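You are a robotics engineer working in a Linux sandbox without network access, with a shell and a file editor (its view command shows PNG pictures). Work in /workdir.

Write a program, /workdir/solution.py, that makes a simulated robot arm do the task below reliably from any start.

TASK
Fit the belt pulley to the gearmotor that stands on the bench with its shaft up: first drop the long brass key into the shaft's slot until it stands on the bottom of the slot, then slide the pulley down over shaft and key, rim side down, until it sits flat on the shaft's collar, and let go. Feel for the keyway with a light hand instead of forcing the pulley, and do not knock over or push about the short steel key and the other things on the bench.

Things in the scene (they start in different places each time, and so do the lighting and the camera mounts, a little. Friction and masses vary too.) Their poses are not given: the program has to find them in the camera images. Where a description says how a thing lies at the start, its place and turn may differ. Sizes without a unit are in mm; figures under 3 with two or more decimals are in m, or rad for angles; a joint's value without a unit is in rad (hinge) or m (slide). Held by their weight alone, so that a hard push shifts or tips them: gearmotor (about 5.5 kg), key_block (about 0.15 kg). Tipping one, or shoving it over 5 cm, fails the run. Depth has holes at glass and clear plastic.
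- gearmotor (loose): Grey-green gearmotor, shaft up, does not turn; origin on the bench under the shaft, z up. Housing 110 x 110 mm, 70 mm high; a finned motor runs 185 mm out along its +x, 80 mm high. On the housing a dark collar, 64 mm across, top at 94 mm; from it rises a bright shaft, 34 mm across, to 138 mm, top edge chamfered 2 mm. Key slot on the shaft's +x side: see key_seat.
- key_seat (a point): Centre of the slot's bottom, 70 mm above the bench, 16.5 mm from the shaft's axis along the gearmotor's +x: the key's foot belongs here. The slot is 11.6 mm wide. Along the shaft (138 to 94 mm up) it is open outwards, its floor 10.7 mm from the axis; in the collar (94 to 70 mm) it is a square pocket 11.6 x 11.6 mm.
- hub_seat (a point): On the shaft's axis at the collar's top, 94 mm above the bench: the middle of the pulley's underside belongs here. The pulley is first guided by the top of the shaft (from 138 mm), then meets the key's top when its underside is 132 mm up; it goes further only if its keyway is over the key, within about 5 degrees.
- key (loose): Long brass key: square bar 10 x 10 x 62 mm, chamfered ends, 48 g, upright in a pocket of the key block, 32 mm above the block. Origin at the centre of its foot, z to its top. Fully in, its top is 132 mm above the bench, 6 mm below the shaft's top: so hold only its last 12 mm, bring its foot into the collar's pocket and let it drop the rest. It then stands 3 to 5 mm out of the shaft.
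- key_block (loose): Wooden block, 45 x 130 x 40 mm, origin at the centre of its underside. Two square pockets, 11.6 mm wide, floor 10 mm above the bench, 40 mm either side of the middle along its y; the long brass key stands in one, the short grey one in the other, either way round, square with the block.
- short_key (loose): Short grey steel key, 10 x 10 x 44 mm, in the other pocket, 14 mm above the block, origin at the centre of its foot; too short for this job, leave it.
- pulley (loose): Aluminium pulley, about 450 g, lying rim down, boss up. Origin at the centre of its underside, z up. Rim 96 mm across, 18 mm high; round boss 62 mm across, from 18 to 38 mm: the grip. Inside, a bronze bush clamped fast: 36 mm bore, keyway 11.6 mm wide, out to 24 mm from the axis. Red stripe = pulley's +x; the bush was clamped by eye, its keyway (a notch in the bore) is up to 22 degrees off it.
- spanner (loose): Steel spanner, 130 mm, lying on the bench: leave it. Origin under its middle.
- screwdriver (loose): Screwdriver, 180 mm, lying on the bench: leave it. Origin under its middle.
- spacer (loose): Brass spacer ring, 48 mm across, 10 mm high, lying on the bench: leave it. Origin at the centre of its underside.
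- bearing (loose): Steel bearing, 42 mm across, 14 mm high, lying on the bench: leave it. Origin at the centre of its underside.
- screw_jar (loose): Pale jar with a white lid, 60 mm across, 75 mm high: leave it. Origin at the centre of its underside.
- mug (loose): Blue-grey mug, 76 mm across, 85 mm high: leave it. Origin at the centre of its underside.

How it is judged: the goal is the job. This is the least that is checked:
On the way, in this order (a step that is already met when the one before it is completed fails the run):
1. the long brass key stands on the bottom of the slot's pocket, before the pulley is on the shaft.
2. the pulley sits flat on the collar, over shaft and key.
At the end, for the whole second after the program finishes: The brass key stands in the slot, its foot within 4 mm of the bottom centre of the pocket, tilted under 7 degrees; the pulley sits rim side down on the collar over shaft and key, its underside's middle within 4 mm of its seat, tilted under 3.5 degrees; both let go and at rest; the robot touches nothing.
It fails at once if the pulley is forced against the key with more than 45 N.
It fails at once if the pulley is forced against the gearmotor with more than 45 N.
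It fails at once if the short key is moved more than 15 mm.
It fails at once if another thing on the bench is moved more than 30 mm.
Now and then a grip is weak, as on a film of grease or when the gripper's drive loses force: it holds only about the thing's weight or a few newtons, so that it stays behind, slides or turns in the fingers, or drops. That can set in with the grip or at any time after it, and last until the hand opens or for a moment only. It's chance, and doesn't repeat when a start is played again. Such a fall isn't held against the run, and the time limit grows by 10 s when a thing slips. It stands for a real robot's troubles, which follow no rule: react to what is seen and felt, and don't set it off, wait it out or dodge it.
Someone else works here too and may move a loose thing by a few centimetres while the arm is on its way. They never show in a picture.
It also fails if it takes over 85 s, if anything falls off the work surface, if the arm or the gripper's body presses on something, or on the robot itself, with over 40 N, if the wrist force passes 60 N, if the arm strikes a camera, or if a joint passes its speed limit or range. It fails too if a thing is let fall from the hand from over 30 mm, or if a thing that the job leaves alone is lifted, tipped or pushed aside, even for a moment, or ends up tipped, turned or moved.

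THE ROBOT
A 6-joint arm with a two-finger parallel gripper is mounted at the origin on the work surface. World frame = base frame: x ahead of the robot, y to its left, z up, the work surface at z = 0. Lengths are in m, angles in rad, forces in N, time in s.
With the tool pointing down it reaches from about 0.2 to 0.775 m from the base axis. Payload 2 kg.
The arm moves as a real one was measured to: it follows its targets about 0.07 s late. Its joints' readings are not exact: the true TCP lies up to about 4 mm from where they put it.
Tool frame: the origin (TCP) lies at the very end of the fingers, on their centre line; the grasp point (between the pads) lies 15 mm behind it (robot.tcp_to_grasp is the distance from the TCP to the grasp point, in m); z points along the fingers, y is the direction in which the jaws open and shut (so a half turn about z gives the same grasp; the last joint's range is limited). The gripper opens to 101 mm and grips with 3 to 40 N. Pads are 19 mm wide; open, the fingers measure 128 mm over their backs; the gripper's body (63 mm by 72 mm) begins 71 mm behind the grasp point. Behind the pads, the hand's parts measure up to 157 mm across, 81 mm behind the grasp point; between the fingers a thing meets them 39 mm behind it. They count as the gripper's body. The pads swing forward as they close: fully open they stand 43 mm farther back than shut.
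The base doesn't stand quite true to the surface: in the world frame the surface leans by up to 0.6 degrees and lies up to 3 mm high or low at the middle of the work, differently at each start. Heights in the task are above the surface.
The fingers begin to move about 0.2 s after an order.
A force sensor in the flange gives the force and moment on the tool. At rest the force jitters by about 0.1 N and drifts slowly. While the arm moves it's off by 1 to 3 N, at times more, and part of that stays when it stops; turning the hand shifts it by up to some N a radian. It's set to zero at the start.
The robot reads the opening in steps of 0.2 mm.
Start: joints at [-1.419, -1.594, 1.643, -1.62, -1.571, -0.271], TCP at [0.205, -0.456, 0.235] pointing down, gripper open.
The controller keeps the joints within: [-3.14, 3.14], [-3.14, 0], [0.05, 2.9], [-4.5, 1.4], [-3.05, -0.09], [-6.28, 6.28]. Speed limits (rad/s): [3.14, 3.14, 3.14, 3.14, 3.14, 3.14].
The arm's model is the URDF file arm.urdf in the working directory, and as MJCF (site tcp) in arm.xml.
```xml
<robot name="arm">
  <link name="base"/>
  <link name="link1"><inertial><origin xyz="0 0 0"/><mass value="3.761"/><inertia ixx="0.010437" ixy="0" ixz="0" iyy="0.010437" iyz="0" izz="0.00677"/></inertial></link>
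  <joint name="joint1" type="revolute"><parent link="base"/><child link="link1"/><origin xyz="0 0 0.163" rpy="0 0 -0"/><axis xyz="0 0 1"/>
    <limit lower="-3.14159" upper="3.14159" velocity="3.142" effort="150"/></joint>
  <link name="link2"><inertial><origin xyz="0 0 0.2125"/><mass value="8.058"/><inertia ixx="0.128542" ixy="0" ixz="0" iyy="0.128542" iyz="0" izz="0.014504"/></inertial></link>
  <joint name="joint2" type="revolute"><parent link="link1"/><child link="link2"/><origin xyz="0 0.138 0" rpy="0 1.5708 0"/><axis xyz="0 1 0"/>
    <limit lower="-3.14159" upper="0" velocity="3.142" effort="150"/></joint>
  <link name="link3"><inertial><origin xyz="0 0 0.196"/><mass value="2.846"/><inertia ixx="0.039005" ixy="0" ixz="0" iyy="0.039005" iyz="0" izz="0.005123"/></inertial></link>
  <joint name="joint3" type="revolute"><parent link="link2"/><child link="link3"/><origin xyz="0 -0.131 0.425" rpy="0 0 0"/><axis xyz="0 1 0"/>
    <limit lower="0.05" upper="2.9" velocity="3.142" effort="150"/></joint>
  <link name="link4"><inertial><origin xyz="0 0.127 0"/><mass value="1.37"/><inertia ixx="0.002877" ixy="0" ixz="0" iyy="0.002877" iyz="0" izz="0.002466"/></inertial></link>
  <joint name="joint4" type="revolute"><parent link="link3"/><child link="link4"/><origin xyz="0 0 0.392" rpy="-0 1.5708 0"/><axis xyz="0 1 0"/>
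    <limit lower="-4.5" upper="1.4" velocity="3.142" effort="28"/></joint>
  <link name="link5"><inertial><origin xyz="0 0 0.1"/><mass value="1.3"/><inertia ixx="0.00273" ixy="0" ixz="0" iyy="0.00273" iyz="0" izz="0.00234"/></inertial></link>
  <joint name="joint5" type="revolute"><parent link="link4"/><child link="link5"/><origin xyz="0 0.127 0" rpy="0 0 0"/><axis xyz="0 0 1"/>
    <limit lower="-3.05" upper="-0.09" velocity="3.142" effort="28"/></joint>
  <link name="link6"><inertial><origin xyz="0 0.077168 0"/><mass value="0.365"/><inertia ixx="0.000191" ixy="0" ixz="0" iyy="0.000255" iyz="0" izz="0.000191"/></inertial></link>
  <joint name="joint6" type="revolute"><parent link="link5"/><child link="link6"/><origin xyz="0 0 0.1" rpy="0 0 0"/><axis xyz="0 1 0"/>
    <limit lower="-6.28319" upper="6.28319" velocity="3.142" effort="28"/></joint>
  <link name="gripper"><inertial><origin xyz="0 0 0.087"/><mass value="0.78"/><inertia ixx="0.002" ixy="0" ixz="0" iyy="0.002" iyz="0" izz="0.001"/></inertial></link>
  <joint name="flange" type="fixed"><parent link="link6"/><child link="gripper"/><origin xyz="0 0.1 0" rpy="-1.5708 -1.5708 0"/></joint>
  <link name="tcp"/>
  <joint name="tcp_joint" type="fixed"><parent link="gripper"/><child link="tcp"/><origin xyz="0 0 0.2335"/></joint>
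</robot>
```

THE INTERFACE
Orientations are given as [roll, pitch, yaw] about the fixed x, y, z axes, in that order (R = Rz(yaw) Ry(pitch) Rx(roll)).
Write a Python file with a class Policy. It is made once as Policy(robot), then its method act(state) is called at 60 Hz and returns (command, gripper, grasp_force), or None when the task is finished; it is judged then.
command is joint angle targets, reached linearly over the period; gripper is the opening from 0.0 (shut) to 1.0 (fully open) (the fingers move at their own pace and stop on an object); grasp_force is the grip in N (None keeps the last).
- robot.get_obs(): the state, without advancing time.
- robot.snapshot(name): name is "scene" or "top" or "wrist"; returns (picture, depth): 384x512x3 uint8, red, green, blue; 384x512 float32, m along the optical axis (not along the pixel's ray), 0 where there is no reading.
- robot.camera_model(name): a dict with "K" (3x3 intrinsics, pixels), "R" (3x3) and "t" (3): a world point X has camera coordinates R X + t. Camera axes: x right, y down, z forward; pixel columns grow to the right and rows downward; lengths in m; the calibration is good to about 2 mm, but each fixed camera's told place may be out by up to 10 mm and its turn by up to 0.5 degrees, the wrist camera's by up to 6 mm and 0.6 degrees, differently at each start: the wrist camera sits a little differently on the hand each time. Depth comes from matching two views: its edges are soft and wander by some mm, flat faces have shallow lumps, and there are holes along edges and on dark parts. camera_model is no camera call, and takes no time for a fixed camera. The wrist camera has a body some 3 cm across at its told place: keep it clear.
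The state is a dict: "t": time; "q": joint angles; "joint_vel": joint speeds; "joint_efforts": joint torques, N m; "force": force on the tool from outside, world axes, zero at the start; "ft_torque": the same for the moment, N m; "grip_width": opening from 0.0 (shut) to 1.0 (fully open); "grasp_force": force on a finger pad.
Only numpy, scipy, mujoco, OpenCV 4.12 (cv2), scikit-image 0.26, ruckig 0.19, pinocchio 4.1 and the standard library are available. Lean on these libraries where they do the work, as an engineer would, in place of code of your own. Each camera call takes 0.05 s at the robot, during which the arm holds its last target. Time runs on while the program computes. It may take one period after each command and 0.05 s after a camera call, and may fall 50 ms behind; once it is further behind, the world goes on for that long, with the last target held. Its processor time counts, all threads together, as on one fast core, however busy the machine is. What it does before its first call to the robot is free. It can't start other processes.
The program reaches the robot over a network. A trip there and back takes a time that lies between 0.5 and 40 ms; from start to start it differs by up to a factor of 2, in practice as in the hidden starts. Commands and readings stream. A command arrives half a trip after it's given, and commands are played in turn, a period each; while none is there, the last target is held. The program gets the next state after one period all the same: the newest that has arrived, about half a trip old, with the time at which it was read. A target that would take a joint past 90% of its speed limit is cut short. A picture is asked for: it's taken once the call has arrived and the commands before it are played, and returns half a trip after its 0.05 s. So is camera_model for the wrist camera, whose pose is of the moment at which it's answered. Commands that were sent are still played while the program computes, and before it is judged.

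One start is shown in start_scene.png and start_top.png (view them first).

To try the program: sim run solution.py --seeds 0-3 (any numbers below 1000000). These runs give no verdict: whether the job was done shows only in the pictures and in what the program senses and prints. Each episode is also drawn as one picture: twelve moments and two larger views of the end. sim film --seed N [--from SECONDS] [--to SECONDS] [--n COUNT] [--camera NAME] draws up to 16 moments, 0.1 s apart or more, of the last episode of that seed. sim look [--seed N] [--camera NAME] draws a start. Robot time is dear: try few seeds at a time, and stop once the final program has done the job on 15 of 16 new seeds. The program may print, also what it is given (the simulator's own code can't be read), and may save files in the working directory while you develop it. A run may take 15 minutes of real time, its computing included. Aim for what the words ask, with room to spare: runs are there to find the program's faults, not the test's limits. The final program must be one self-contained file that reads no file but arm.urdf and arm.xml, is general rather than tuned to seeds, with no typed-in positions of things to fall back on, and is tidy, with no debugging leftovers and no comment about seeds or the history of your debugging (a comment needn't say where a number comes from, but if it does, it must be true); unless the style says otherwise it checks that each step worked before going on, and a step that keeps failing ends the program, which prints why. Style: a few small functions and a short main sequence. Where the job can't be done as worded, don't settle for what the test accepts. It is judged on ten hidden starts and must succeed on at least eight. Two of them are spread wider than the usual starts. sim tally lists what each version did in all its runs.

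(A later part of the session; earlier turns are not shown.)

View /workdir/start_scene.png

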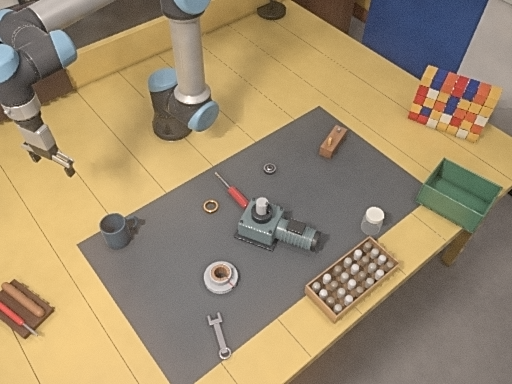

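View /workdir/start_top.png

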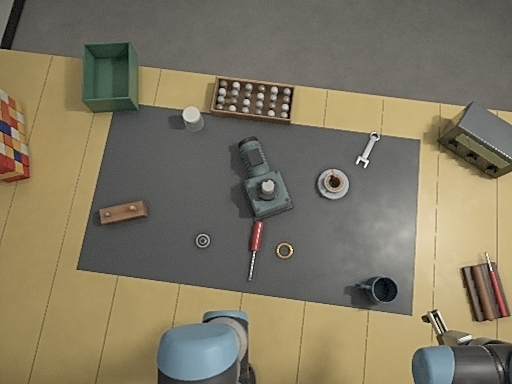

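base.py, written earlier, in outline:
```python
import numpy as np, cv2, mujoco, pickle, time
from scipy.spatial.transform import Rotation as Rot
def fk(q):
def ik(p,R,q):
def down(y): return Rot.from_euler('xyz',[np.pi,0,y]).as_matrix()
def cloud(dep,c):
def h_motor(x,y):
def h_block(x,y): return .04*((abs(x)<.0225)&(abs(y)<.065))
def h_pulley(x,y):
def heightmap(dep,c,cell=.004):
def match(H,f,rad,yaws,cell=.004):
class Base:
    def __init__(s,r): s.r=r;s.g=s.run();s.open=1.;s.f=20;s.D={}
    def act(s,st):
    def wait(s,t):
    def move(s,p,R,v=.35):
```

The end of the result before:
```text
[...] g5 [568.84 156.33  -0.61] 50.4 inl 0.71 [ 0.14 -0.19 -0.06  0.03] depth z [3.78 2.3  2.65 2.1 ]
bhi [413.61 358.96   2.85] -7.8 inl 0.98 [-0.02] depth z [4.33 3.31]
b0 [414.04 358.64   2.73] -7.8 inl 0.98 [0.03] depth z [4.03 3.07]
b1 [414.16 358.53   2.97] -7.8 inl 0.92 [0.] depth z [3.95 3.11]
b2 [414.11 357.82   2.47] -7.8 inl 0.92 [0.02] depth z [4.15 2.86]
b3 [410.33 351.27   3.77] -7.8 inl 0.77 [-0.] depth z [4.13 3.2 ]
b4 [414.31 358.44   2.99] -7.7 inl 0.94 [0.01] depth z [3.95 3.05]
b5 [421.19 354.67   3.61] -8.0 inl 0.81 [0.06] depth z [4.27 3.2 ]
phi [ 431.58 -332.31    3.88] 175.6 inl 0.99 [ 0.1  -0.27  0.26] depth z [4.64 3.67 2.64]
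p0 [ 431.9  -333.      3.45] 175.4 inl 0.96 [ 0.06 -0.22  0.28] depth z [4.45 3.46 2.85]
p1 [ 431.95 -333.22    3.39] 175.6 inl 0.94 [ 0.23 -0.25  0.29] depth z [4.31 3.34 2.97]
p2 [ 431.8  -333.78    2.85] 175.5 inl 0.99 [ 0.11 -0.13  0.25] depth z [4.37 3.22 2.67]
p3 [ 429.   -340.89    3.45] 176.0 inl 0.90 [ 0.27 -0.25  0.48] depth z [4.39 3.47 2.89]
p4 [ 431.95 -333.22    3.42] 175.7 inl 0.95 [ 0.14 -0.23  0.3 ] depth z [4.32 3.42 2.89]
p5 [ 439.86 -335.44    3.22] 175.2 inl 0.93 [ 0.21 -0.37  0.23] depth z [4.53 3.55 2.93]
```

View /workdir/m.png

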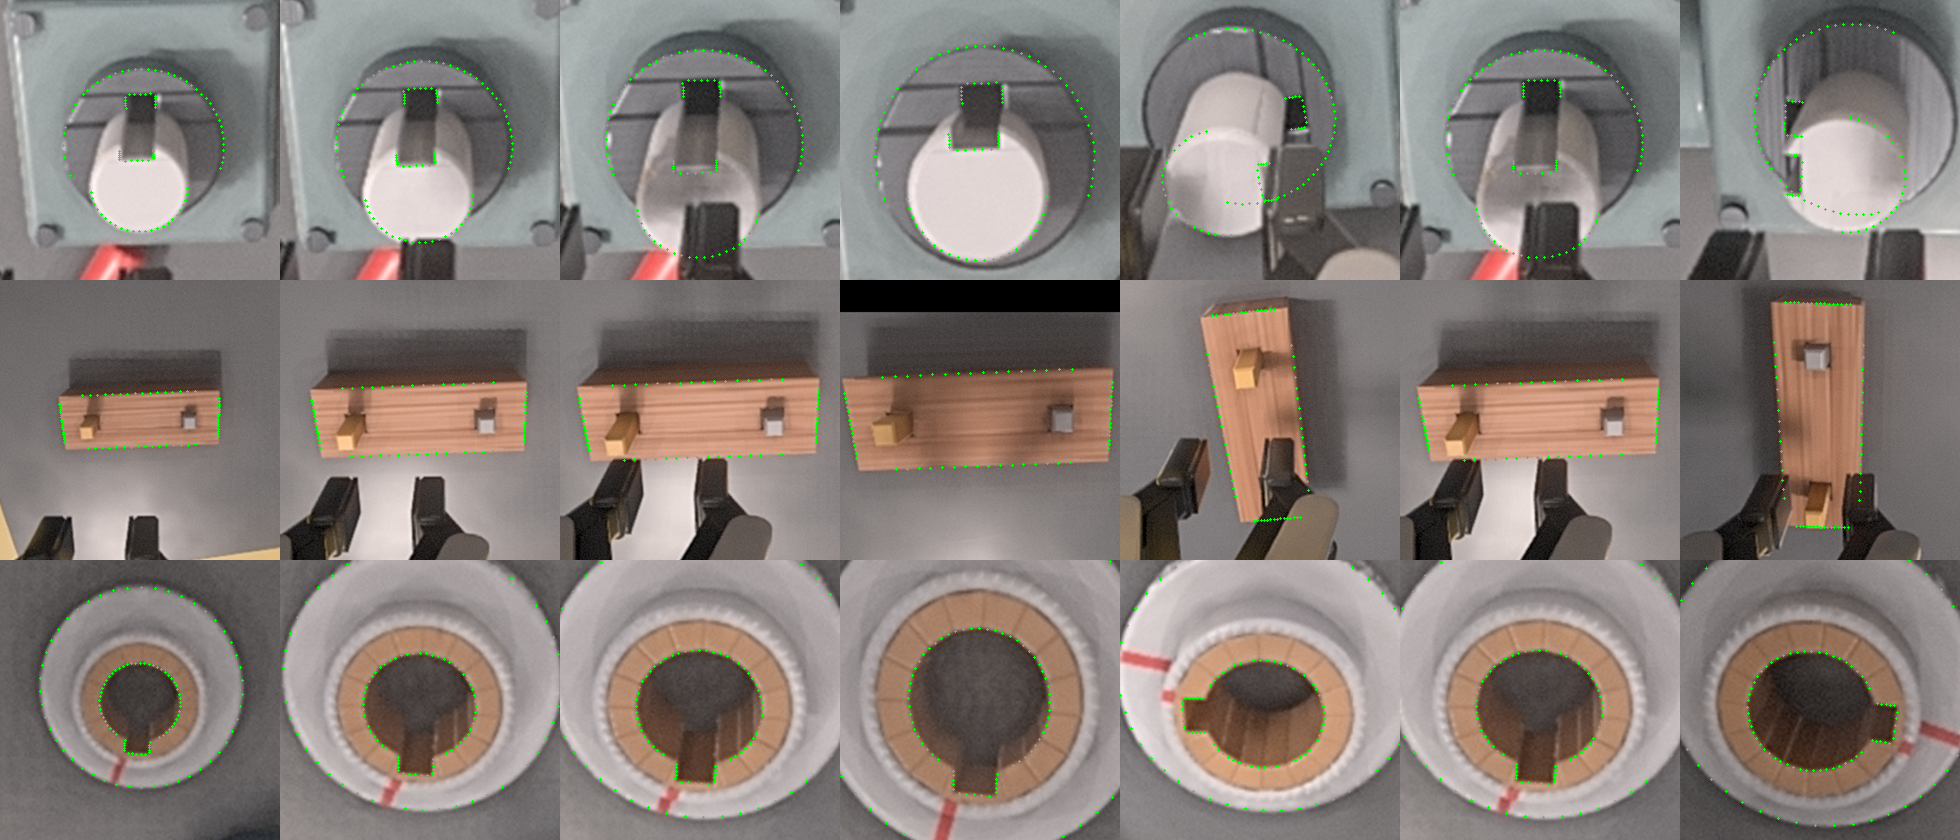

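```bash
cd /workdir; cat > part1.py <<'E'
"""Fit the long key and then the pulley to the gearmotor's shaft.

The top camera finds the parts roughly. The wrist camera, calibrated at the start of the run, measures
them and whatever the hand holds. Both insertions are done by feel. Poses are 4x4 matrices; units are
m, rad, N and s, except in the outline builders, which take mm and degrees.
"""
from collections import namedtuple

import cv2
import mujoco
import numpy as np
from numpy.linalg import inv, norm
from scipy.optimize import least_squares
from scipy.spatial.transform import Rotation

cv2.setNumThreads(1)

DT = 1 / 60
DEG = np.pi / 180


# ---------------------------------------------------------------- geometry

def pose(x=0., y=0., z=0., yaw=0., pitch=0., roll=0.):
    X = np.eye(4)
    X[:3, :3] = Rotation.from_euler("xyz", [roll, pitch, yaw]).as_matrix()
    X[:3, 3] = x, y, z
    return X


def apply(X, points):
    return points @ X[:3, :3].T + X[:3, 3]


def heading(X):
    return np.arctan2(X[1, 0], X[0, 0])


def wrap(angle):
    return (angle + np.pi) % (2 * np.pi) - np.pi


def gap(A, B):
    return norm(A[:3, 3] - B[:3, 3])


def turn(A, B):
    """Rotation vector from A to B, in world axes."""
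    return Rotation.from_matrix(B[:3, :3] @ A[:3, :3].T).as_rotvec()


DOWN = pose(roll=np.pi)


# ---------------------------------------------------------------- models of the parts

def arc(radius, z, start=0, stop=360, n=48):
    """Outline samples: rows of a point and its tangent."""
    a = np.linspace(start, stop, n) * DEG
    return np.c_[radius * np.cos(a), radius * np.sin(a), z + 0 * a, -np.sin(a), np.cos(a), 0 * a] / 1000


def polyline(corners, n):
    corners, s = np.array(corners, float), np.linspace(.15, .85, n)[:, None]
    return np.vstack([np.c_[a + s * (b - a), 0 * s + (b - a) / norm(b - a)]
                      for a, b in zip(corners, corners[1:])]) / 1000


def rectangle(x, y, z, n):
    return polyline([(x, y, z), (-x, y, z), (-x, -y, z), (x, -y, z), (x, y, z)], n)


def notch(mouth, floor, z):
    return polyline([(mouth, 5.8, z), (floor, 5.8, z), (floor, -5.8, z), (mouth, -5.8, z)], 6)


def motor_height(x, y):
    r, y = np.hypot(x, y), abs(y)
    return np.select([(abs(x - .0165) < .0058) & (y < .0058), r < .017, r < .032, (abs(x) < .055) & (y < .055),
                      (x > 0) & (x < .185) & (y < .033)], [.07, .138, .094, .07, .072])


def block_height(x, y):
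    return .04 * ((abs(x) < .0225) & (abs(y) < .065))


def pulley_height(x, y):
    """The pulley's x axis is taken through its keyway here, not along the stripe."""
    r = np.hypot(x, y)
    bore = (r < .018) | ((x > 0) & (x < .024) & (abs(y) < .0058))
    return np.select([bore, r < .031, r < .048], [.002, .038, .018])


# height: z over (x, y); face: height of a broad flat face; radius: extent; spin: how far a guess of its yaw may be off
Part = namedtuple("Part", "name height face radius spin outline")
MOTOR = Part("gearmotor", motor_height, .07, .2, 24 * DEG, np.vstack([
    arc(32, 94, n=72), arc(17, 136, 90, 270, 24), notch(15, 10.7, 138), notch(16, 22.3, 94), rectangle(55, 55, 68, 14)]))
BLOCK = Part("key block", block_height, .04, .09, 36 * DEG, rectangle(22.5, 65, 40, 16))
PULLEY = Part("pulley", pulley_height, .018, .07, np.pi, np.vstack([
    arc(48, 18), arc(18.1, 38, 30, 330), notch(17, 24, 38)]))


# ---------------------------------------------------------------- vision

class View:
    """A picture with its depth, taken by a camera at the given pose."""

    def __init__(self, picture, depth, K, camera):
        self.picture = cv2.GaussianBlur(picture.astype("f4"), (0, 0), .7)
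        self.depth, self.K, self.camera = depth, K, camera

    def points(self, mask=True):
        v, u = np.nonzero((self.depth > 0) & mask)
        return apply(self.camera, np.c_[u, v, np.ones(len(u))] @ inv(self.K).T * self.depth[v, u, None])

    def project(self, points):
        """Pixels and depths of points."""
        p = apply(inv(self.camera), points) @ self.K.T
        return p[:, :2] / p[:, 2:], p[:, 2]

    def edges(self, outline, X, reach):
        """The unhidden outline points, the strongest edge within reach pixels of each, and its normal."""
        pixel, depth = self.project(apply(X, outline[:, :3]))
        along = self.project(apply(X, outline[:, :3] + outline[:, 3:]))[0] - pixel
        normal = along[:, ::-1] * [1, -1] / norm(along, axis=1)[:, None]
        steps = np.arange(-reach - .75, reach + .8, .25)
        scan = (pixel[:, None] + steps[:, None] * normal[:, None]).astype("f4")
        colour = cv2.remap(self.picture, scan, None, cv2.INTER_CUBIC)
        seen = cv2.remap(self.depth, scan, None, cv2.INTER_NEAREST, borderValue=1e-3)
        shown = ~((seen > 0) & (seen < depth[:, None] - .012))[:, abs(steps) < 2].any(1)
        steps = steps[3:-3]
        strength = norm(colour[:, 6:] - colour[:, :-6], axis=2) * np.exp(-(steps / reach / 2) ** 2)
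        edge = pixel + steps[strength.argmax(1), None] * normal
        return outline[shown, :3], edge[shown], normal[shown]


def bench_frame(points):
    """Frame whose xy plane is the bench."""
    points = points[::23]
    A, plane = np.c_[points[:, :2], np.ones(len(points))], np.zeros(3)
    for band in (.025, .012, .006, .003, .002):
        near = abs(points[:, 2] - A @ plane) < band
        plane = np.linalg.lstsq(A[near], points[near, 2], rcond=None)[0]
    return pose(z=plane[2], pitch=-plane[0], roll=plane[1])


def fit_outline(view, outline, X, free=("x", "y", "yaw"), reaches=(5, 3, 2, 2)):
    """Pull an outline onto the picture's edges. Returns the pose and the share of points that match."""
    for reach in reaches:
        points, edge, normal = view.edges(outline, X, reach)
        if len(points) < len(outline) / 6:
            return X, 0.

        def misfit(step):
            return ((view.project(apply(X @ pose(**dict(zip(free, step))), points))[0] - edge) * normal).sum(1)

        fit = least_squares(misfit, np.zeros(len(free)), loss="cauchy", f_scale=reach / 4, x_scale="jac", ftol=1e-4)
        X = X @ pose(**dict(zip(free, fit.x)))
    return X, np.mean(abs(fit.fun) < 1)


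def fit_heights(points, part, x, y, yaw):
    """Coarse-to-fine search for the place and turn at which the part explains the points (bench frame)."""
    def best(shifts, turns, count, radius):
        p = points[np.hypot(points[:, 0] - x, points[:, 1] - y) < radius]
        p = p[::len(p) // count + 1].astype("f4")
        grid = np.stack(np.meshgrid(x + shifts, y + shifts, yaw + turns), -1).reshape(-1, 3, 1).astype("f4")
        dx, dy, c, s = p[:, 0] - grid[:, 0], p[:, 1] - grid[:, 1], np.cos(grid[:, 2]), np.sin(grid[:, 2])
        misfit = abs(p[:, 2] - part.height(c * dx + s * dy, c * dy - s * dx))
        return grid[np.minimum(misfit, .012).sum(1).argmin(), :, 0]

    still, few = np.zeros(1), np.arange(-2, 3)
    x, y, yaw = best(np.arange(-9, 10) * .007, still, 1200, .13)
    for step in (.004, .002, .001):
        x, y, yaw = best(few * step, still, 2500, part.radius)
        x, y, yaw = best(still, np.linspace(-1, 1, 49) * part.spin, 2500, part.radius * .75)
    return pose(x, y, 0, yaw)


def locate(view, part, guess):
    """Pose of a part that stands on the bench within some cm of the guess, or None."""
    points = view.points()[::3]
    bench = bench_frame(points)
    X = bench @ fit_heights(apply(inv(bench), points), part, *guess[:2, 3], heading(guess))
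    x, y, z = apply(inv(X), points).T
    face = z[(part.height(x, y) == part.face) & (abs(z - part.face) < .005)]
    if len(face) < 100:
        return None
    X, match = fit_outline(view, part.outline, X @ pose(z=np.median(face) - part.face))
    view.match=match
    return X if match > .5 else None


def fit_mount(mount, tools, sightings):
    """The camera's pose on the hand under which all sightings of one part agree, and the misfit left.

    The camera's place along the tool axis cannot be told from these and is kept."""
    def adjusted(step):
        return pose(*step[:2]) @ mount @ pose(0, 0, 0, *step[2:])

    def misfit(step):
        poses = np.array([tool @ adjusted(step) @ seen for tool, seen in zip(tools, sightings)])
        features = np.c_[poses[:, :2, 3], .2 * poses[:, :2, 2]]
        return (features - features.mean(0)).ravel()

    fit = least_squares(misfit, np.zeros(5), method="lm")
    return adjusted(fit.x), abs(fit.fun).max()
E
cat > a3.py <<'E'
from part1 import *
import base,pickle,glob,time
np.set_printoptions(precision=2,suppress=True,linewidth=150)
def tool(q):
    X=np.eye(4);X[:3,3],X[:3,:3]=base.fk(q);return X
def cam(c):
    X=np.eye(4);X[:3,:3]=c['R'];X[:3,3]=c['t'];return inv(X)
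def sh(X):return np.r_[X[:3,3]*1e3,Rotation.from_matrix(X[:3,:3]).as_euler('xyz',degrees=True)]
ims=[]
for f in sorted(glob.glob('d/p1*')):
    D=pickle.load(open(f,'rb'));print(f)
    m0=inv(tool(D['shut'][3]['q']))@cam(D['shut'][2])
    G={n:(p,pose(o[1],o[2],0,o[3])) for n,p,o in zip('gbp',(MOTOR,BLOCK,PULLEY),D['co'])}
    V=lambda k,m:View(*D[k][:2],D[k][2]['K'],tool(D[k][3]['q'])@m)
    for n in 'bp':
        ks=[n+k for k in '235']
        m,e=fit_mount(m0,[tool(D[k][3]['q']) for k in ks],[inv(V(k,m0).camera)@locate(V(k,m0),*G[n]) for k in ks])
        v=View(*D['shut'][:2],D['shut'][2]['K'],m)
        X,ma=fit_outline(v,polyline([(9.5,-13,0),(9.5,13,0)],16),np.eye(4),['z'],(10,3,2))
        m=inv(X)@m;v.camera=m
        P=v.points();P=P[(abs(P[:,1])<.009)&(P[:,2]<-.006)&(P[:,2]>-.025)]
        print('mount',n,sh(m@inv(m0)),(m-m0)[:3,3]*1e3,round(e*1e3,2),ma,'finger x',np.median(P[:,0])*1e3)
    row=[]
    for n in 'gbp':
        for k in ['hi',*'012345']:
            v=V(n+k,m);t=time.process_time();X=locate(v,*G[n]);print(n+k,None if X is None else sh(X),'%.2f %.2f'%(v.match,time.process_time()-t))
            if n=='g' and k in'0125':
                y,x=np.mgrid[-70:70:1/3,-70:70:1/3]/1e3
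                u=v.project(apply(X,np.c_[x.ravel(),-y.ravel(),0*x.ravel()+.07]))[0].reshape(420,420,2).astype('f4')
                im=cv2.remap(D[n+k][0][...,::-1],u,None,cv2.INTER_CUBIC);cv2.rectangle(im,(45,45),(375,375),(0,0,255));row.append(im)
    ims.append(np.hstack(row))
cv2.imwrite('m.png',np.vstack(ims))
E
OPENBLAS_NUM_THREADS=1 python a3.py
```

View /workdir/m.png

```text
d/p1_1799188717975.pkl
mount b [ 4.9  -0.04 -0.15  0.26 -0.02 -0.85] [ 5.28 -0.64 -0.02] 0.01 0.875 finger x 9.789743419732183
mount p [ 4.98 -0.05 -0.28  0.27 -0.05 -0.88] [ 5.45 -0.69 -0.11] 0.06 0.9375 finger x 9.879270241942905
ghi [514.21  10.56  -0.45   0.5   -0.05 -20.15] 0.89 0.04
g0 [531.05   1.44  -0.39   0.49  -0.07 -19.96] 0.93 0.03
g1 [530.93   1.44  -0.26   0.5   -0.05 -19.98] 0.87 0.04
g2 [531.37   1.24  -0.49   0.51  -0.09 -19.97] 0.91 0.04
g3 [531.16   1.17  -0.25   0.46  -0.04 -19.88] 0.81 0.03
g4 [530.92   1.35  -0.29   0.48  -0.07 -19.98] 0.88 0.03
g5 [531.41   1.7   -0.27   0.49  -0.02 -20.55] 0.74 0.03
bhi [599.3  274.26   2.41   0.46  -0.21  -1.85] 1.00 0.02
b0 [599.57 274.25   2.63   0.47  -0.14  -1.79] 1.00 0.02
b1 [599.66 274.28   2.69   0.47  -0.15  -1.66] 1.00 0.02
b2 [599.71 274.17   2.47   0.48  -0.13  -1.78] 1.00 0.02
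b3 [599.56 274.15   2.74   0.45  -0.15  -1.81] 1.00 0.02
b4 [599.72 274.22   2.67   0.47  -0.14  -1.53] 1.00 0.02
b5 [599.68 274.05   2.66   0.5   -0.16  -1.49] 0.93 0.02
phi [ 573.84 -247.16   -1.49   -0.4    -0.28  120.82] 0.82 0.03
p0 [ 574.01 -247.66   -1.12    0.45   -0.    -28.05] 0.93 0.03
p1 [ 574.01 -247.73   -1.1     0.43    0.01  -27.9 ] 0.91 0.03
p2 [ 574.17 -247.86   -1.28    0.42    0.02  -28.13] 0.96 0.03
p3 [ 574.06 -247.89   -1.04    0.42    0.    -27.07] 0.96 0.03
p4 [ 574.02 -247.77   -1.04    0.44    0.    -27.88] 0.91 0.03
p5 [ 574.08 -247.83   -1.03    0.42    0.01  -27.39] 1.00 0.03
d/p1_1799188719379.pkl
mount b [ 3.28 -0.43  2.97 -0.55  0.09 -0.61] [ 3.2  -3.08  2.63] 0.03 0.9375 finger x 10.270072198684574
mount p [ 3.13 -0.49  3.22 -0.56  0.07 -0.7 ] [ 3.17 -3.33  2.91] 0.14 0.9375 finger x 10.119795989672262
ghi [624.96 -65.3    3.95   0.27   0.22 -52.76] 0.80 0.03
g0 [625.08 -65.34   3.86   0.25   0.22 -54.1 ] 0.80 0.03
g1 [624.91 -65.4    3.79   0.25   0.23 -52.98] 0.66 0.03
g2 [625.06 -65.79   3.55   0.26   0.22 -52.46] 0.73 0.04
g3 [624.9  -66.12   3.76   0.24   0.19 -52.64] 0.80 0.04
g4 [624.83 -65.5    3.73   0.26   0.24 -52.56] 0.72 0.04
g5 [625.44 -65.39   3.73   0.28   0.29 -54.16] 0.80 0.04
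bhi [500.76 230.62   5.14   0.36  -0.11   1.38] 0.98 0.02
b0 [501.07 230.62   4.94   0.37  -0.04   1.48] 1.00 0.02
b1 [501.24 230.68   4.85   0.35  -0.04   1.52] 1.00 0.02
b2 [500.85 230.69   4.58   0.37  -0.06   1.42] 1.00 0.02
b3 [500.95 230.38   4.85   0.34  -0.08   1.5 ] 1.00 0.02
b4 [501.3  230.55   4.82   0.35  -0.03   1.51] 1.00 0.03
b5 [501.06 230.77   4.83   0.4   -0.05   1.67] 0.79 0.02
phi [ 512.21 -394.65    2.36   -0.36   -0.03  169.04] 0.97 0.03
p0 [ 512.34 -394.98    2.17   -0.37   -0.03  168.41] 0.99 0.04
p1 [ 512.35 -394.99    2.14   -0.4    -0.03  168.63] 1.00 0.03
p2 [ 512.16 -395.05    1.95   -0.39   -0.01  168.85] 0.97 0.03
p3 [ 512.41 -394.99    2.22   -0.37    0.04  169.14] 0.95 0.03
p4 [ 512.35 -394.98    2.13   -0.41   -0.01  168.48] 1.00 0.03
p5 [ 512.36 -395.12    2.18   -0.35    0.01  168.49] 1.00 0.04
d/p1_1799188720067.pkl
mount b [ 2.67  4.92  1.76 -0.21  0.05 -0.33] [2.65 3.73 1.6 ] 0.09 0.9375 finger x 9.953050665079912
mount p [ 2.62  5.12  1.95 -0.24  0.08 -0.66] [2.62 3.32 1.74] 0.09 0.875 finger x 9.860868767241646
ghi [568.51 148.96   0.59   0.29   0.23  54.74] 0.81 0.04
g0 [568.58 148.73   0.55   0.28   0.25  55.12] 0.75 0.04
g1 [568.63 148.94   0.56   0.28   0.25  53.66] 0.72 0.04
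g2 [568.58 148.88   0.21   0.28   0.25  54.62] 0.73 0.04
g3 [568.79 148.82   0.45   0.34   0.19  55.9 ] 0.75 0.04
g4 [568.51 148.77   0.46   0.28   0.25  53.79] 0.74 0.04
g5 [568.21 149.3    0.44   0.32   0.24  53.52] 0.68 0.04
bhi [415.31 352.53   1.49  -0.08   0.4   -7.19] 1.00 0.02
b0 [415.75 352.69   1.28  -0.07   0.36  -7.17] 1.00 0.02
b1 [415.79 352.71   1.26  -0.09   0.39  -7.1 ] 1.00 0.02
b2 [415.81 352.67   0.99  -0.07   0.33  -7.15] 0.95 0.02
b3 [415.93 352.49   1.26  -0.01   0.38  -7.12] 0.96 0.02
b4 [415.88 352.65   1.23  -0.07   0.36  -7.08] 0.98 0.03
b5 [415.46 352.72   1.23  -0.04   0.42  -7.31] 1.00 0.03
phi [ 434.39 -338.19    1.8     0.07   -0.37  176.3 ] 1.00 0.03
p0 [ 434.61 -338.47    1.63    0.07   -0.4   175.9 ] 0.99 0.03
p1 [ 434.68 -338.54    1.63    0.08   -0.37  176.08] 0.99 0.03
p2 [ 434.56 -338.46    1.42    0.09   -0.33  176.1 ] 1.00 0.03
p3 [ 434.62 -338.46    1.71    0.11   -0.36  176.42] 0.99 0.03
p4 [ 434.66 -338.56    1.66    0.08   -0.39  176.15] 0.99 0.03
p5 [ 434.71 -338.52    1.52    0.09   -0.37  175.84] 1.00 0.03
```

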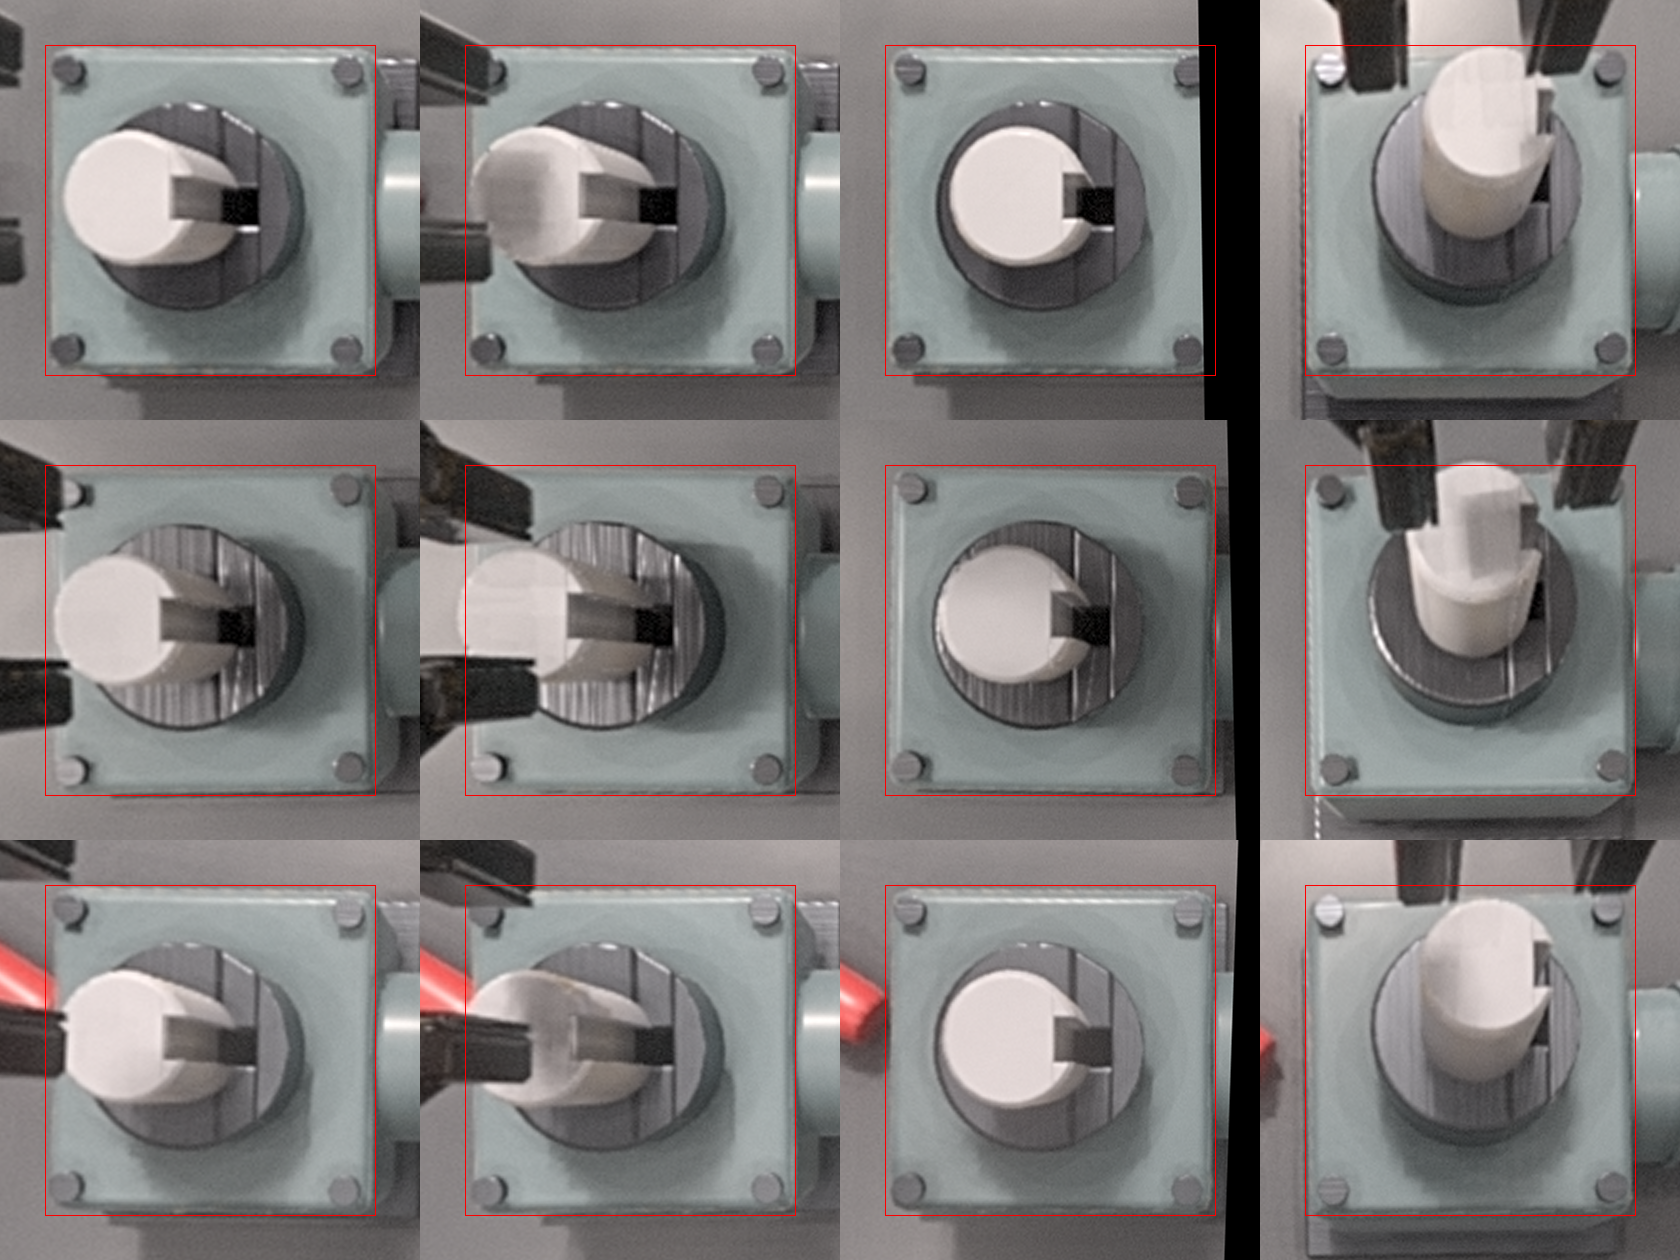

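```bash
cd /workdir; python - <<'E'
s=open('part1.py').read()
s=s.replace("notch(16, 22.3, 94), rectangle(55, 55, 68, 14)]))","notch(16, 22.3, 94), *BOLT_HEADS]))")
s=s.replace('MOTOR = Part(','BOLT_HEADS = [arc(4.8, 73, n=14) + [x, y, 0, 0, 0, 0] for x in (-.046, .046) for y in (-.046, .046)]\nMOTOR = Part(')
s=s.replace("    view.match=match\n","")
s=s.replace("2500, part.radius * .75)","2500, part.telltale)")
s=s.replace('''# height: z over (x, y); face: height of a broad flat face; radius: extent; spin: how far a guess of its yaw may be off
Part = namedtuple("Part", "name height face radius spin outline")''','''# height: z over (x, y); face: height of a broad flat face; radius: extent, with a margin;
# telltale: radius within which its shape shows its yaw; spin: how far a guess of the yaw may be off
Part = namedtuple("Part", "name height face radius telltale spin outline")''')
s=s.replace(".07, .2, 24",".07, .2, .15, 24").replace(".04, .09, 36",".04, .09, .08, 36").replace(".018, .07, np.pi",".018, .07, .028, np.pi")
a=s.index("def bench_frame");b=s.index("def fit_outline")
s=s[:a]+'''def fit_plane(points):
    """Frame whose xy plane runs through the bulk of the points, which lie near z = 0."""
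    points = points[::len(points) // 3000 + 1]
    A, plane = np.c_[points[:, :2], np.ones(len(points))], np.zeros(3)
    for band in (.025, .012, .006, .003, .002):
        near = abs(points[:, 2] - A @ plane) < band
        plane = np.linalg.lstsq(A[near], points[near, 2], rcond=None)[0]
    return pose(z=plane[2], pitch=-np.arctan(plane[0]), roll=np.arctan(plane[1]))


def survey(points, part, cell=.004):
    """Rough pose of a part anywhere within reach, by matching its shape to a height map."""
    heights, corner = np.zeros((201, 351), "f4"), np.array([.1, -.7])
    np.maximum.at(heights, tuple(np.rint((points[:, :2] - corner) / cell).astype(int).T), points[:, 2])
    n = int(part.radius / cell)
    heights = np.pad(cv2.medianBlur(heights, 3), n)
    x, y = np.mgrid[-n:n + 1, -n:n + 1] * cell
    matches = []
    for yaw in np.arange(-np.pi, np.pi, part.spin / 2.5):
        shape = part.height(x * np.cos(yaw) + y * np.sin(yaw), y * np.cos(yaw) - x * np.sin(yaw)).astype("f4")
        mask = cv2.dilate((shape > 0).astype("f4"), np.ones((9, 9)))
        shape = cv2.GaussianBlur(shape, (0, 0), 1.2)
        misfit = cv2.matchTemplate(heights, shape, cv2.TM_SQDIFF, mask=mask) / (shape ** 2).sum()
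        matches.append((misfit.min(), *(corner + cell * np.array(np.unravel_index(misfit.argmin(), misfit.shape))), yaw))
    misfit, x, y, yaw = min(matches)
    return pose(x, y, 0, yaw)


'''+s[b:]
a=s.index("def fit_mount")
s=s[:a]+'''def standing_key(view, guess):
    """Pose of the long key if it stands within a few mm of the guess, else None."""
    p = apply(inv(guess), view.points())
    top = p[(norm(p[:, :2], axis=1) < .012) & (abs(p[:, 2] - KEY_LENGTH) < .004)]
    if len(top) < 40:
        return None
    return fit_outline(view, KEY_TOP, guess @ pose(*top[:, :2].mean(0)), ("x", "y"), (2, 2))[0]


def key_is_seated(view, motor):
    p = apply(inv(motor @ KEY_SEAT), view.points())
    top = p[(abs(p[:, 0] - .001) < .003) & (abs(p[:, 1]) < .003) & (p[:, 2] > .03), 2]
    return len(top) > 20 and abs(np.median(top) - KEY_LENGTH) < .003


def held_key(view, guess):
    """Pose of the key in the hand, from the depth of its near side and the edges of its foot, or None."""
    x, y, z = apply(inv(guess), view.points()).T
    side = (abs(x - .005) < .015) & (abs(y) < .0025) & (z > .008) & (z < .04)
    if side.sum() < 30:
        return None
    slope, offset = np.polyfit(z[side], x[side] - .005, 1)
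    print('  side', side.sum(), slope / DEG, offset * 1e3, np.median(x[side] - .005) * 1e3)
    X, match = fit_outline(view, KEY_SIDE, guess, ("x", "y"), (3, 2, 2))
    return X


def held_pulley(view, guess):
    """Pose of the pulley in the hand, or None."""
    points, X = view.points()[::3], guess
    for _ in range(2):
        x, y, z = apply(inv(X), points).T
        r, z = np.hypot(x, y), z - pulley_height(x, y)
        faces = ((abs(r - .025) < .003) | (abs(r - .04) < .004)) & (abs(z) < .015)
        if faces.sum() < 300:
            return None
        X, match = fit_outline(view, PULLEY.outline, X @ fit_plane(np.c_[x, y, z][faces]))
    return X if match > .5 else None


'''+s[a:]
s=s.replace('''

# ---------------------------------------------------------------- vision''','''KEY_TOP = rectangle(5, 5, 61, 6)
KEY_SIDE = polyline([(5, 5, 30), (5, 5, 1), (5, -5, 1), (5, -5, 30)], 10)
FINGERTIPS = polyline([(9.5, -13, 0), (9.5, 13, 0)], 16)

KEY_LENGTH = .062
SHAFT_TOP = .138
KEY_SEAT = pose(.0165, 0, .07)
HUB_SEAT = pose(0, 0, .094)
KEY_GRIP = pose(z=KEY_LENGTH - .0105) @ DOWN
PULLEY_GRIP = pose(z=.0095) @ DOWN  # at the boss's width the fingertips stand some 12 mm behind the TCP


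# ---------------------------------------------------------------- vision''')
s+='''

# ---------------------------------------------------------------- the arm

class Setback(Exception):
    """A step did not work."""


class Arm:
    """Motion and sensing. Methods that take time are generators, which yield once per control period."""

    def __init__(self, robot):
        self.model = mujoco.MjModel.from_xml_path("arm.xml")
        self.data = mujoco.MjData(self.model)
        self.robot, self.state = robot, robot.get_obs()
        self.q, self.opening, self.grip_force = np.array(self.state["q"]), 1., 40.
        self.K, camera = self.camera("wrist")
        self.mount = inv(self.tool()) @ camera

    def camera(self, name):
        told, X = self.robot.camera_model(name), np.eye(4)
        X[:3, :3], X[:3, 3] = told["R"], told["t"]
        return np.array(told["K"]), inv(X)

    def forward(self, q):
        self.data.qpos[:] = q
        mujoco.mj_kinematics(self.model, self.data)
        X = np.eye(4)
        X[:3, :3], X[:3, 3] = self.data.site_xmat[0].reshape(3, 3), self.data.site_xpos[0]
        return X

    def inverse(self, goal, q):
        J = np.zeros((6, 6))
        for _ in range(30):
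            X = self.forward(q)
            error = np.r_[goal[:3, 3] - X[:3, 3], turn(X, goal)]
            if norm(error) < 1e-6 and np.all((q > self.model.jnt_range[:, 0]) & (q < self.model.jnt_range[:, 1])):
                return q
            mujoco.mj_comPos(self.model, self.data)
            mujoco.mj_jacSite(self.model, self.data, J[:3], J[3:], 0)
            q = q + np.linalg.solve(J.T @ J + 1e-6 * np.eye(6), J.T @ error)
        raise Setback("a pose is out of reach")

    def tool(self):
        return self.forward(self.state["q"])

    def target(self):
        return self.forward(self.q)

    def width(self):
        return self.state["grip_width"] * .101

    def wait(self, seconds):
        for _ in range(round(seconds / DT)):
            yield

    def move(self, goal, speed=.7):
        """Straight, smooth move; speed is the peak of the TCP's."""
        a, b = (np.r_[X[:3, 3], Rotation.from_matrix((X @ DOWN)[:3, :3]).as_euler("ZYX")] for X in (self.target(), goal))
        b[3] = a[3] + wrap(b[3] - a[3])
        last_joint = self.q[5] - (b[3] - a[3])
        if abs(last_joint) > 4 and abs(b[3] - a[3]) > 1:
            b[3] += 2 * np.pi * np.sign(last_joint)
        path = [self.q]
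        for point in np.linspace(a, b, 17)[1:]:
            path.append(self.inverse(pose(*point) @ DOWN, path[-1]))
        distance, sweep = norm(b[:3] - a[:3]), 16 * abs(np.diff(path, axis=0)).max()
        seconds = max(.15, 1.875 * distance / speed, 1.875 * sweep / 2.3, np.sqrt(distance * 2.5), np.sqrt(sweep * .7))
        spline = CubicSpline(np.linspace(0, 1, 17), path)
        for u in np.linspace(0, 1, int(seconds / DT) + 2)[1:]:
            self.q = spline(u ** 3 * (10 - 15 * u + 6 * u * u))
            yield

    def rise(self, z, speed=.7):
        X = self.target()
        if X[2, 3] < z:
            yield from self.move(pose(z=z - X[2, 3]) @ X, speed)

    def feel(self, goal, speed, limit, give=0.):
        """Advance to the goal's position, slowing to a halt as the resistance nears the limit.

        Sideways forces are yielded to at the rate give (m/s per N). Returns the distance left."""
        X, readings = self.target(), []
        left = gap(X, goal)
        axis = (goal[:3, 3] - X[:3, 3]) / left
        for _ in range(6):
            readings.append(self.state["force"])
            yield
        zero, v, stalled = np.mean(readings, 0), 0., 0.
        while left > 1e-6 and stalled < .4:
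            force = self.state["force"] - zero
            resistance = -force @ axis
            side = force + resistance * axis
            load = max(resistance, norm(side) / 2) / limit
            v = min(v + .15 * DT, max(speed * min(1, 2 - 2 * load), -.004), left / DT)
            stalled = stalled + DT if load > .75 else max(0, stalled - DT / 4)
            X[:3, 3] += (v * axis + give * side * np.clip(norm(side) - 1.5, 0, 5) / (norm(side) + 1e-9)) * DT
            left -= v * DT
            self.q = self.inverse(X, self.q)
            yield
        return left

    def jaws(self, width):
        """Order an opening and wait until the fingers have stopped."""
        self.opening = width / .101
        yield from self.wait(.35)
        for _ in range(15):
            before = self.width()
            yield from self.wait(.1)
            if abs(self.width() - before) < .0003:
                return

    def look(self):
        yield from self.wait(.2)
        return View(*self.robot.snapshot("wrist"), self.K, self.tool() @ self.mount)

    def overview(self):
        """The top camera's points around the work, with z as the height above the bench."""
        points = View(*self.robot.snapshot("top"), *self.camera("top")).points()
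        points = points[(abs(points[:, 0] - .5) < .4) & (abs(points[:, 1]) < .7)]
        return np.c_[points[:, :2], apply(inv(fit_plane(points)), points)[:, 2]]


# ---------------------------------------------------------------- the job

TRAVEL = .17  # height at which the hand or its load clears everything on the bench


def track(arm, scene, part, station):
    """Go to the hand pose station(pose of the part) and look, until the part is where it was expected."""
    for _ in range(5):
        expected = scene[part.name]
        yield from arm.move(station(expected))
        view = yield from arm.look()
        seen = locate(view, part, expected)
        if seen is not None:
            scene[part.name] = seen
            if gap(seen, expected) < .002:
                return view, seen
    raise Setback(f"cannot make out the {part.name}")


def overhead(X, z, yaw=0., back=.05):
    """Hand pose from which the wrist camera looks down on X."""
    return pose(*X[:2, 3], z, yaw) @ pose(-back) @ DOWN


def calibrate(arm, scene):
    """Find the wrist camera's true mount, by looking at the pulley from three sides and at the shut fingertips."""
    arm.opening = 0.
    tools, sightings = [], []
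    for yaw, back in ((-1.5, 0), (0, .08), (1.5, 0)):
        yield from arm.move(overhead(scene[PULLEY.name], .155, yaw, back))
        view = yield from arm.look()
        seen = locate(view, PULLEY, scene[PULLEY.name])
        if seen is None:
            raise Setback("cannot make out the pulley")
        scene[PULLEY.name] = seen
        tools.append(arm.tool())
        sightings.append(inv(view.camera) @ seen)
    mount, misfit = fit_mount(arm.mount, tools, sightings)
    view.camera = mount
    tips, match = fit_outline(view, FINGERTIPS, pose(), ("z",), (10, 3, 2))
    print('  calib', misfit * 1e3, match, (inv(tips) @ mount - arm.mount)[:3, 3] * 1e3, turn(arm.mount, mount) / DEG)
    if misfit > .0006 or gap(mount, arm.mount) > .012:
        raise Setback("the views of the pulley disagree")
    arm.mount = inv(tips) @ mount


def pick_key(arm, scene):
    """Take the long key from the block by its top."""
    arm.opening = .3
    yield from arm.rise(TRAVEL)
    view, block = yield from track(arm, scene, BLOCK, lambda X: overhead(X, TRAVEL))
    pockets = [P for P in (pose(0, .04, .01), pose(0, -.04, .01)) if standing_key(view, block @ P) is not None]
    if not pockets:
        raise Setback("the long key is not in the block")
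    pocket = pockets[0] @ pose(yaw=np.pi * (abs(heading(block)) > np.pi / 2))
    view, block = yield from track(arm, scene, BLOCK, lambda X: X @ pocket @ pose(z=.03) @ KEY_GRIP)
    print('  key in pocket', (inv(block @ pocket) @ standing_key(view, block @ pocket))[:3, 3] * 1e3)
    key = block @ pocket
    yield from arm.move(key @ pose(z=.015) @ KEY_GRIP)
    if (yield from arm.feel(key @ KEY_GRIP, .03, 8)) > .001:
        raise Setback("the fingers met something on the way to the key")
    yield from arm.jaws(0)
    if abs(arm.width() - .01) > .002:
        raise Setback("the fingers missed the key")
    yield from arm.move(key @ pose(z=.035) @ KEY_GRIP, .12)


def insert_key(arm, scene):
    """Lower the key along the slot until its foot is in the pocket, and let it drop the rest."""
    above = KEY_SEAT @ pose(z=.078)
    yield from arm.rise(.205)
    view, motor = yield from track(arm, scene, MOTOR, lambda X: X @ above @ KEY_GRIP)
    key = held_key(view, arm.tool() @ inv(KEY_GRIP))
    if key is None:
        raise Setback("the key has left the hand")
    grip = inv(key) @ arm.tool()
    print('  held key', (KEY_GRIP @ inv(grip))[:3, 3] * 1e3)
    yield from arm.move(motor @ KEY_SEAT @ pose(z=.071) @ grip)
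    left = yield from arm.feel(motor @ KEY_SEAT @ pose(z=.0185) @ grip, .02, 5, .0005)
    yield from arm.look()
    if left > .002:
        raise Setback("the key does not enter the pocket")
    yield from arm.jaws(.025)
    yield from arm.rise(.15)
    view, motor = yield from track(arm, scene, MOTOR, lambda X: overhead(X, TRAVEL, heading(X), .04))
    if not key_is_seated(view, motor):
        raise Setback("the key does not stand on the bottom of the slot")


def pick_pulley(arm, scene):
    """Take the pulley by its boss. Returns the hand's pose on it."""
    arm.opening = .8
    yield from arm.rise(TRAVEL)
    view, pulley = yield from track(arm, scene, PULLEY, lambda X: overhead(X, TRAVEL))
    angles = np.arange(-180, 180, 5) * DEG
    cost = wrap(heading(pulley) + angles) ** 2 + wrap(heading(scene[MOTOR.name]) + angles) ** 2
    grip = pose(yaw=angles[cost.argmin()]) @ PULLEY_GRIP
    view, pulley = yield from track(arm, scene, PULLEY, lambda X: X @ pose(z=.035) @ grip)
    yield from arm.move(pulley @ pose(z=.012) @ grip)
    if (yield from arm.feel(pulley @ grip, .03, 8)) > .001:
        raise Setback("the fingers met something on the way to the pulley")
    yield from arm.jaws(0)
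    if abs(arm.width() - .062) > .003:
        raise Setback("the fingers missed the pulley's boss")
    return grip


def mount_pulley(arm, scene, grip):
    yield from arm.rise(.165)
    view, motor = yield from track(arm, scene, MOTOR, lambda X: X @ pose(z=.152) @ grip)
    pulley = held_pulley(view, arm.tool() @ inv(grip))
    if pulley is None:
        raise Setback("the pulley has left the hand")
    print('  held pulley', sh(grip @ inv(arm.tool()) @ pulley))
    grip = inv(pulley) @ arm.tool()
    yield from arm.move(motor @ pose(z=.141) @ grip)
    left = yield from arm.feel(motor @ pose(z=.127) @ grip, .007, 8, .0005)
    if left > .001:
        raise Setback("stuck")
    left = yield from arm.feel(arm.target() @ pose(z=.029), .02, 10, .0005)
    left = yield from arm.feel(arm.target() @ pose(z=.008), .005, 8, .0005)
    print('  seated at', sh(inv(motor) @ arm.tool() @ inv(grip)))
    yield from arm.jaws(.08)
    yield from arm.rise(TRAVEL)
    view = yield from arm.look()
    print('  final', sh(inv(motor) @ held_pulley(view, motor @ HUB_SEAT)))


def job(arm):
    points = arm.overview()
    scene = {part.name: survey(points, part) for part in (MOTOR, BLOCK, PULLEY)}
    yield from calibrate(arm, scene)
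    yield from pick_key(arm, scene)
    yield from insert_key(arm, scene)
    grip = yield from pick_pulley(arm, scene)
    yield from mount_pulley(arm, scene, grip)


class Policy:
    def __init__(self, robot):
        self.arm = Arm(robot)
        self.steps = job(self.arm)

    def act(self, state):
        self.arm.state = state
        try:
            next(self.steps)
        except StopIteration:
            return None
        except Setback as reason:
            print("Giving up:", reason)
            return None
        return self.arm.q, self.arm.opening, self.arm.grip_force
'''
s=s.replace("from scipy.optimize","from scipy.interpolate import CubicSpline\nfrom scipy.optimize")
open('solution.py','w').write(s)
E
cat > hooks.py <<'E'

import pickle,time
np.set_printoptions(precision=2,suppress=True,linewidth=150)
def sh(X):return None if X is None else np.r_[X[:3,3]*1e3,Rotation.from_matrix(X[:3,:3]).as_euler('xyz',degrees=True)]
LOG={'views':[],'st':[],'feel':[]};_m=[0]
_fo=fit_outline
def fit_outline(*a,**k):
    r=_fo(*a,**k);_m[0]=r[1];return r
_lo=locate
def locate(v,p,g):
    X=_lo(v,p,g);print('%.1f v%d'%(LOG['st'][-1][0]['t'],len(LOG['views'])-1),p.name,sh(X),'%.2f'%_m[0]);return X
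_lk=Arm.look
def _look(s):
    v=yield from _lk(s);LOG['views'].append((v.picture.astype('u1'),v.depth,v.K,v.camera,s.tool(),s.state['t']));return v
Arm.look=_look
_fe=Arm.feel
def _feel(s,*a,**k):
    i=len(LOG['st']);r=yield from _fe(s,*a,**k);F=np.array([x[0]['force'] for x in LOG['st'][i:]]);F=F-F[:5].mean(0)
    LOG['feel'].append((i,len(LOG['st'])));print('%.1f feel left %.1f'%(s.state['t'],r*1e3),'peak',abs(F).max(0),'end',F[-1],'w %.1f'%(s.width()*1e3));return r
Arm.feel=_feel
_P=Policy
class Policy(_P):
    def __init__(s,r):
        for v in LOG.values():v.clear()
        _P.__init__(s,r);s.id='d/r_%d.pkl'%(time.time()*1000%1e9);print(s.id)
    def act(s,st):
        LOG['st'].append((st,s.arm.q,s.arm.opening))
        try:r=_P.act(s,st)
        except Exception:
            import traceback;print(traceback.format_exc());r=None
        if r is None:pickle.dump(LOG,open(s.id,'wb'))
        return r
E
cat solution.py hooks.py > dev.py; sim run dev.py --seeds 0-2
```

```text
seed 0: ran (3.11 s, 0.5 s of it while the program computed)
  peaks (forces smoothed over 0.04 s; joint_speed as a share of its limit): {'wrist_N': 2.52, 'joint_speed': 0.58}
  printed:
    d/r_215423854.pkl
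    Traceback (most recent call last):
      File "/workdir/dev.py", line 581, in act
        try:r=_P.act(s,st)
              ~~~~~~^^^^^^
      File "/workdir/dev.py", line 547, in act
        next(self.steps)
        ~~~~^^^^^^^^^^^^
      File "/workdir/dev.py", line 532, in job
        yield from calibrate(arm, scene)
      File "/workdir/dev.py", line 432, in calibrate
        seen = locate(view, PULLEY, scene[PULLEY.name])
      File "/workdir/dev.py", line 564, in locate
        X=_lo(v,p,g);print('%.1f v%d'%(LOG['st'][-1][0]['t'],len(LOG['views'])-1),p.name,sh(X),'%.2f'%_m[0]);return X
      File "/workdir/dev.py", line 214, in locate
        bench = bench_frame(points)
                ^^^^^^^^^^^
    NameError: name 'bench_frame' is not defined
seed 1: ran (3.03 s, 0.5 s of it while the program computed)
  peaks (forces smoothed over 0.04 s; joint_speed as a share of its limit): {'wrist_N': 2.51, 'joint_speed': 0.62}
  printed:
    d/r_215423853.pkl
    Traceback (most recent call last):
      File "/workdir/dev.py", line 581, in act
        try:r=_P.act(s,st)
              ~~~~~~^^^^^^
      File "/workdir/dev.py", line 547, in act
        next(self.steps)
        ~~~~^^^^^^^^^^^^
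      File "/workdir/dev.py", line 532, in job
        yield from calibrate(arm, scene)
      File "/workdir/dev.py", line 432, in calibrate
        seen = locate(view, PULLEY, scene[PULLEY.name])
      File "/workdir/dev.py", line 564, in locate
        X=_lo(v,p,g);print('%.1f v%d'%(LOG['st'][-1][0]['t'],len(LOG['views'])-1),p.name,sh(X),'%.2f'%_m[0]);return X
      File "/workdir/dev.py", line 214, in locate
        bench = bench_frame(points)
                ^^^^^^^^^^^
    NameError: name 'bench_frame' is not defined
seed 2: ran (3.36 s, 0.49 s of it while the program computed)
  peaks (forces smoothed over 0.04 s; joint_speed as a share of its limit): {'wrist_N': 2.05, 'joint_speed': 0.6}
  printed:
    d/r_215423854.pkl
    Traceback (most recent call last):
      File "/workdir/dev.py", line 581, in act
        try:r=_P.act(s,st)
              ~~~~~~^^^^^^
      File "/workdir/dev.py", line 547, in act
        next(self.steps)
        ~~~~^^^^^^^^^^^^
      File "/workdir/dev.py", line 532, in job
        yield from calibrate(arm, scene)
      File "/workdir/dev.py", line 432, in calibrate
        seen = locate(view, PULLEY, scene[PULLEY.name])
      File "/workdir/dev.py", line 564, in locate
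        X=_lo(v,p,g);print('%.1f v%d'%(LOG['st'][-1][0]['t'],len(LOG['views'])-1),p.name,sh(X),'%.2f'%_m[0]);return X
      File "/workdir/dev.py", line 214, in locate
        bench = bench_frame(points)
                ^^^^^^^^^^^
    NameError: name 'bench_frame' is not defined
seed 0 drawn, picture: /workdir/pics/film_8_0.png
seed 1 drawn, picture: /workdir/pics/film_8_1.png
seed 2 drawn, picture: /workdir/pics/film_8_2.png
3 run
```

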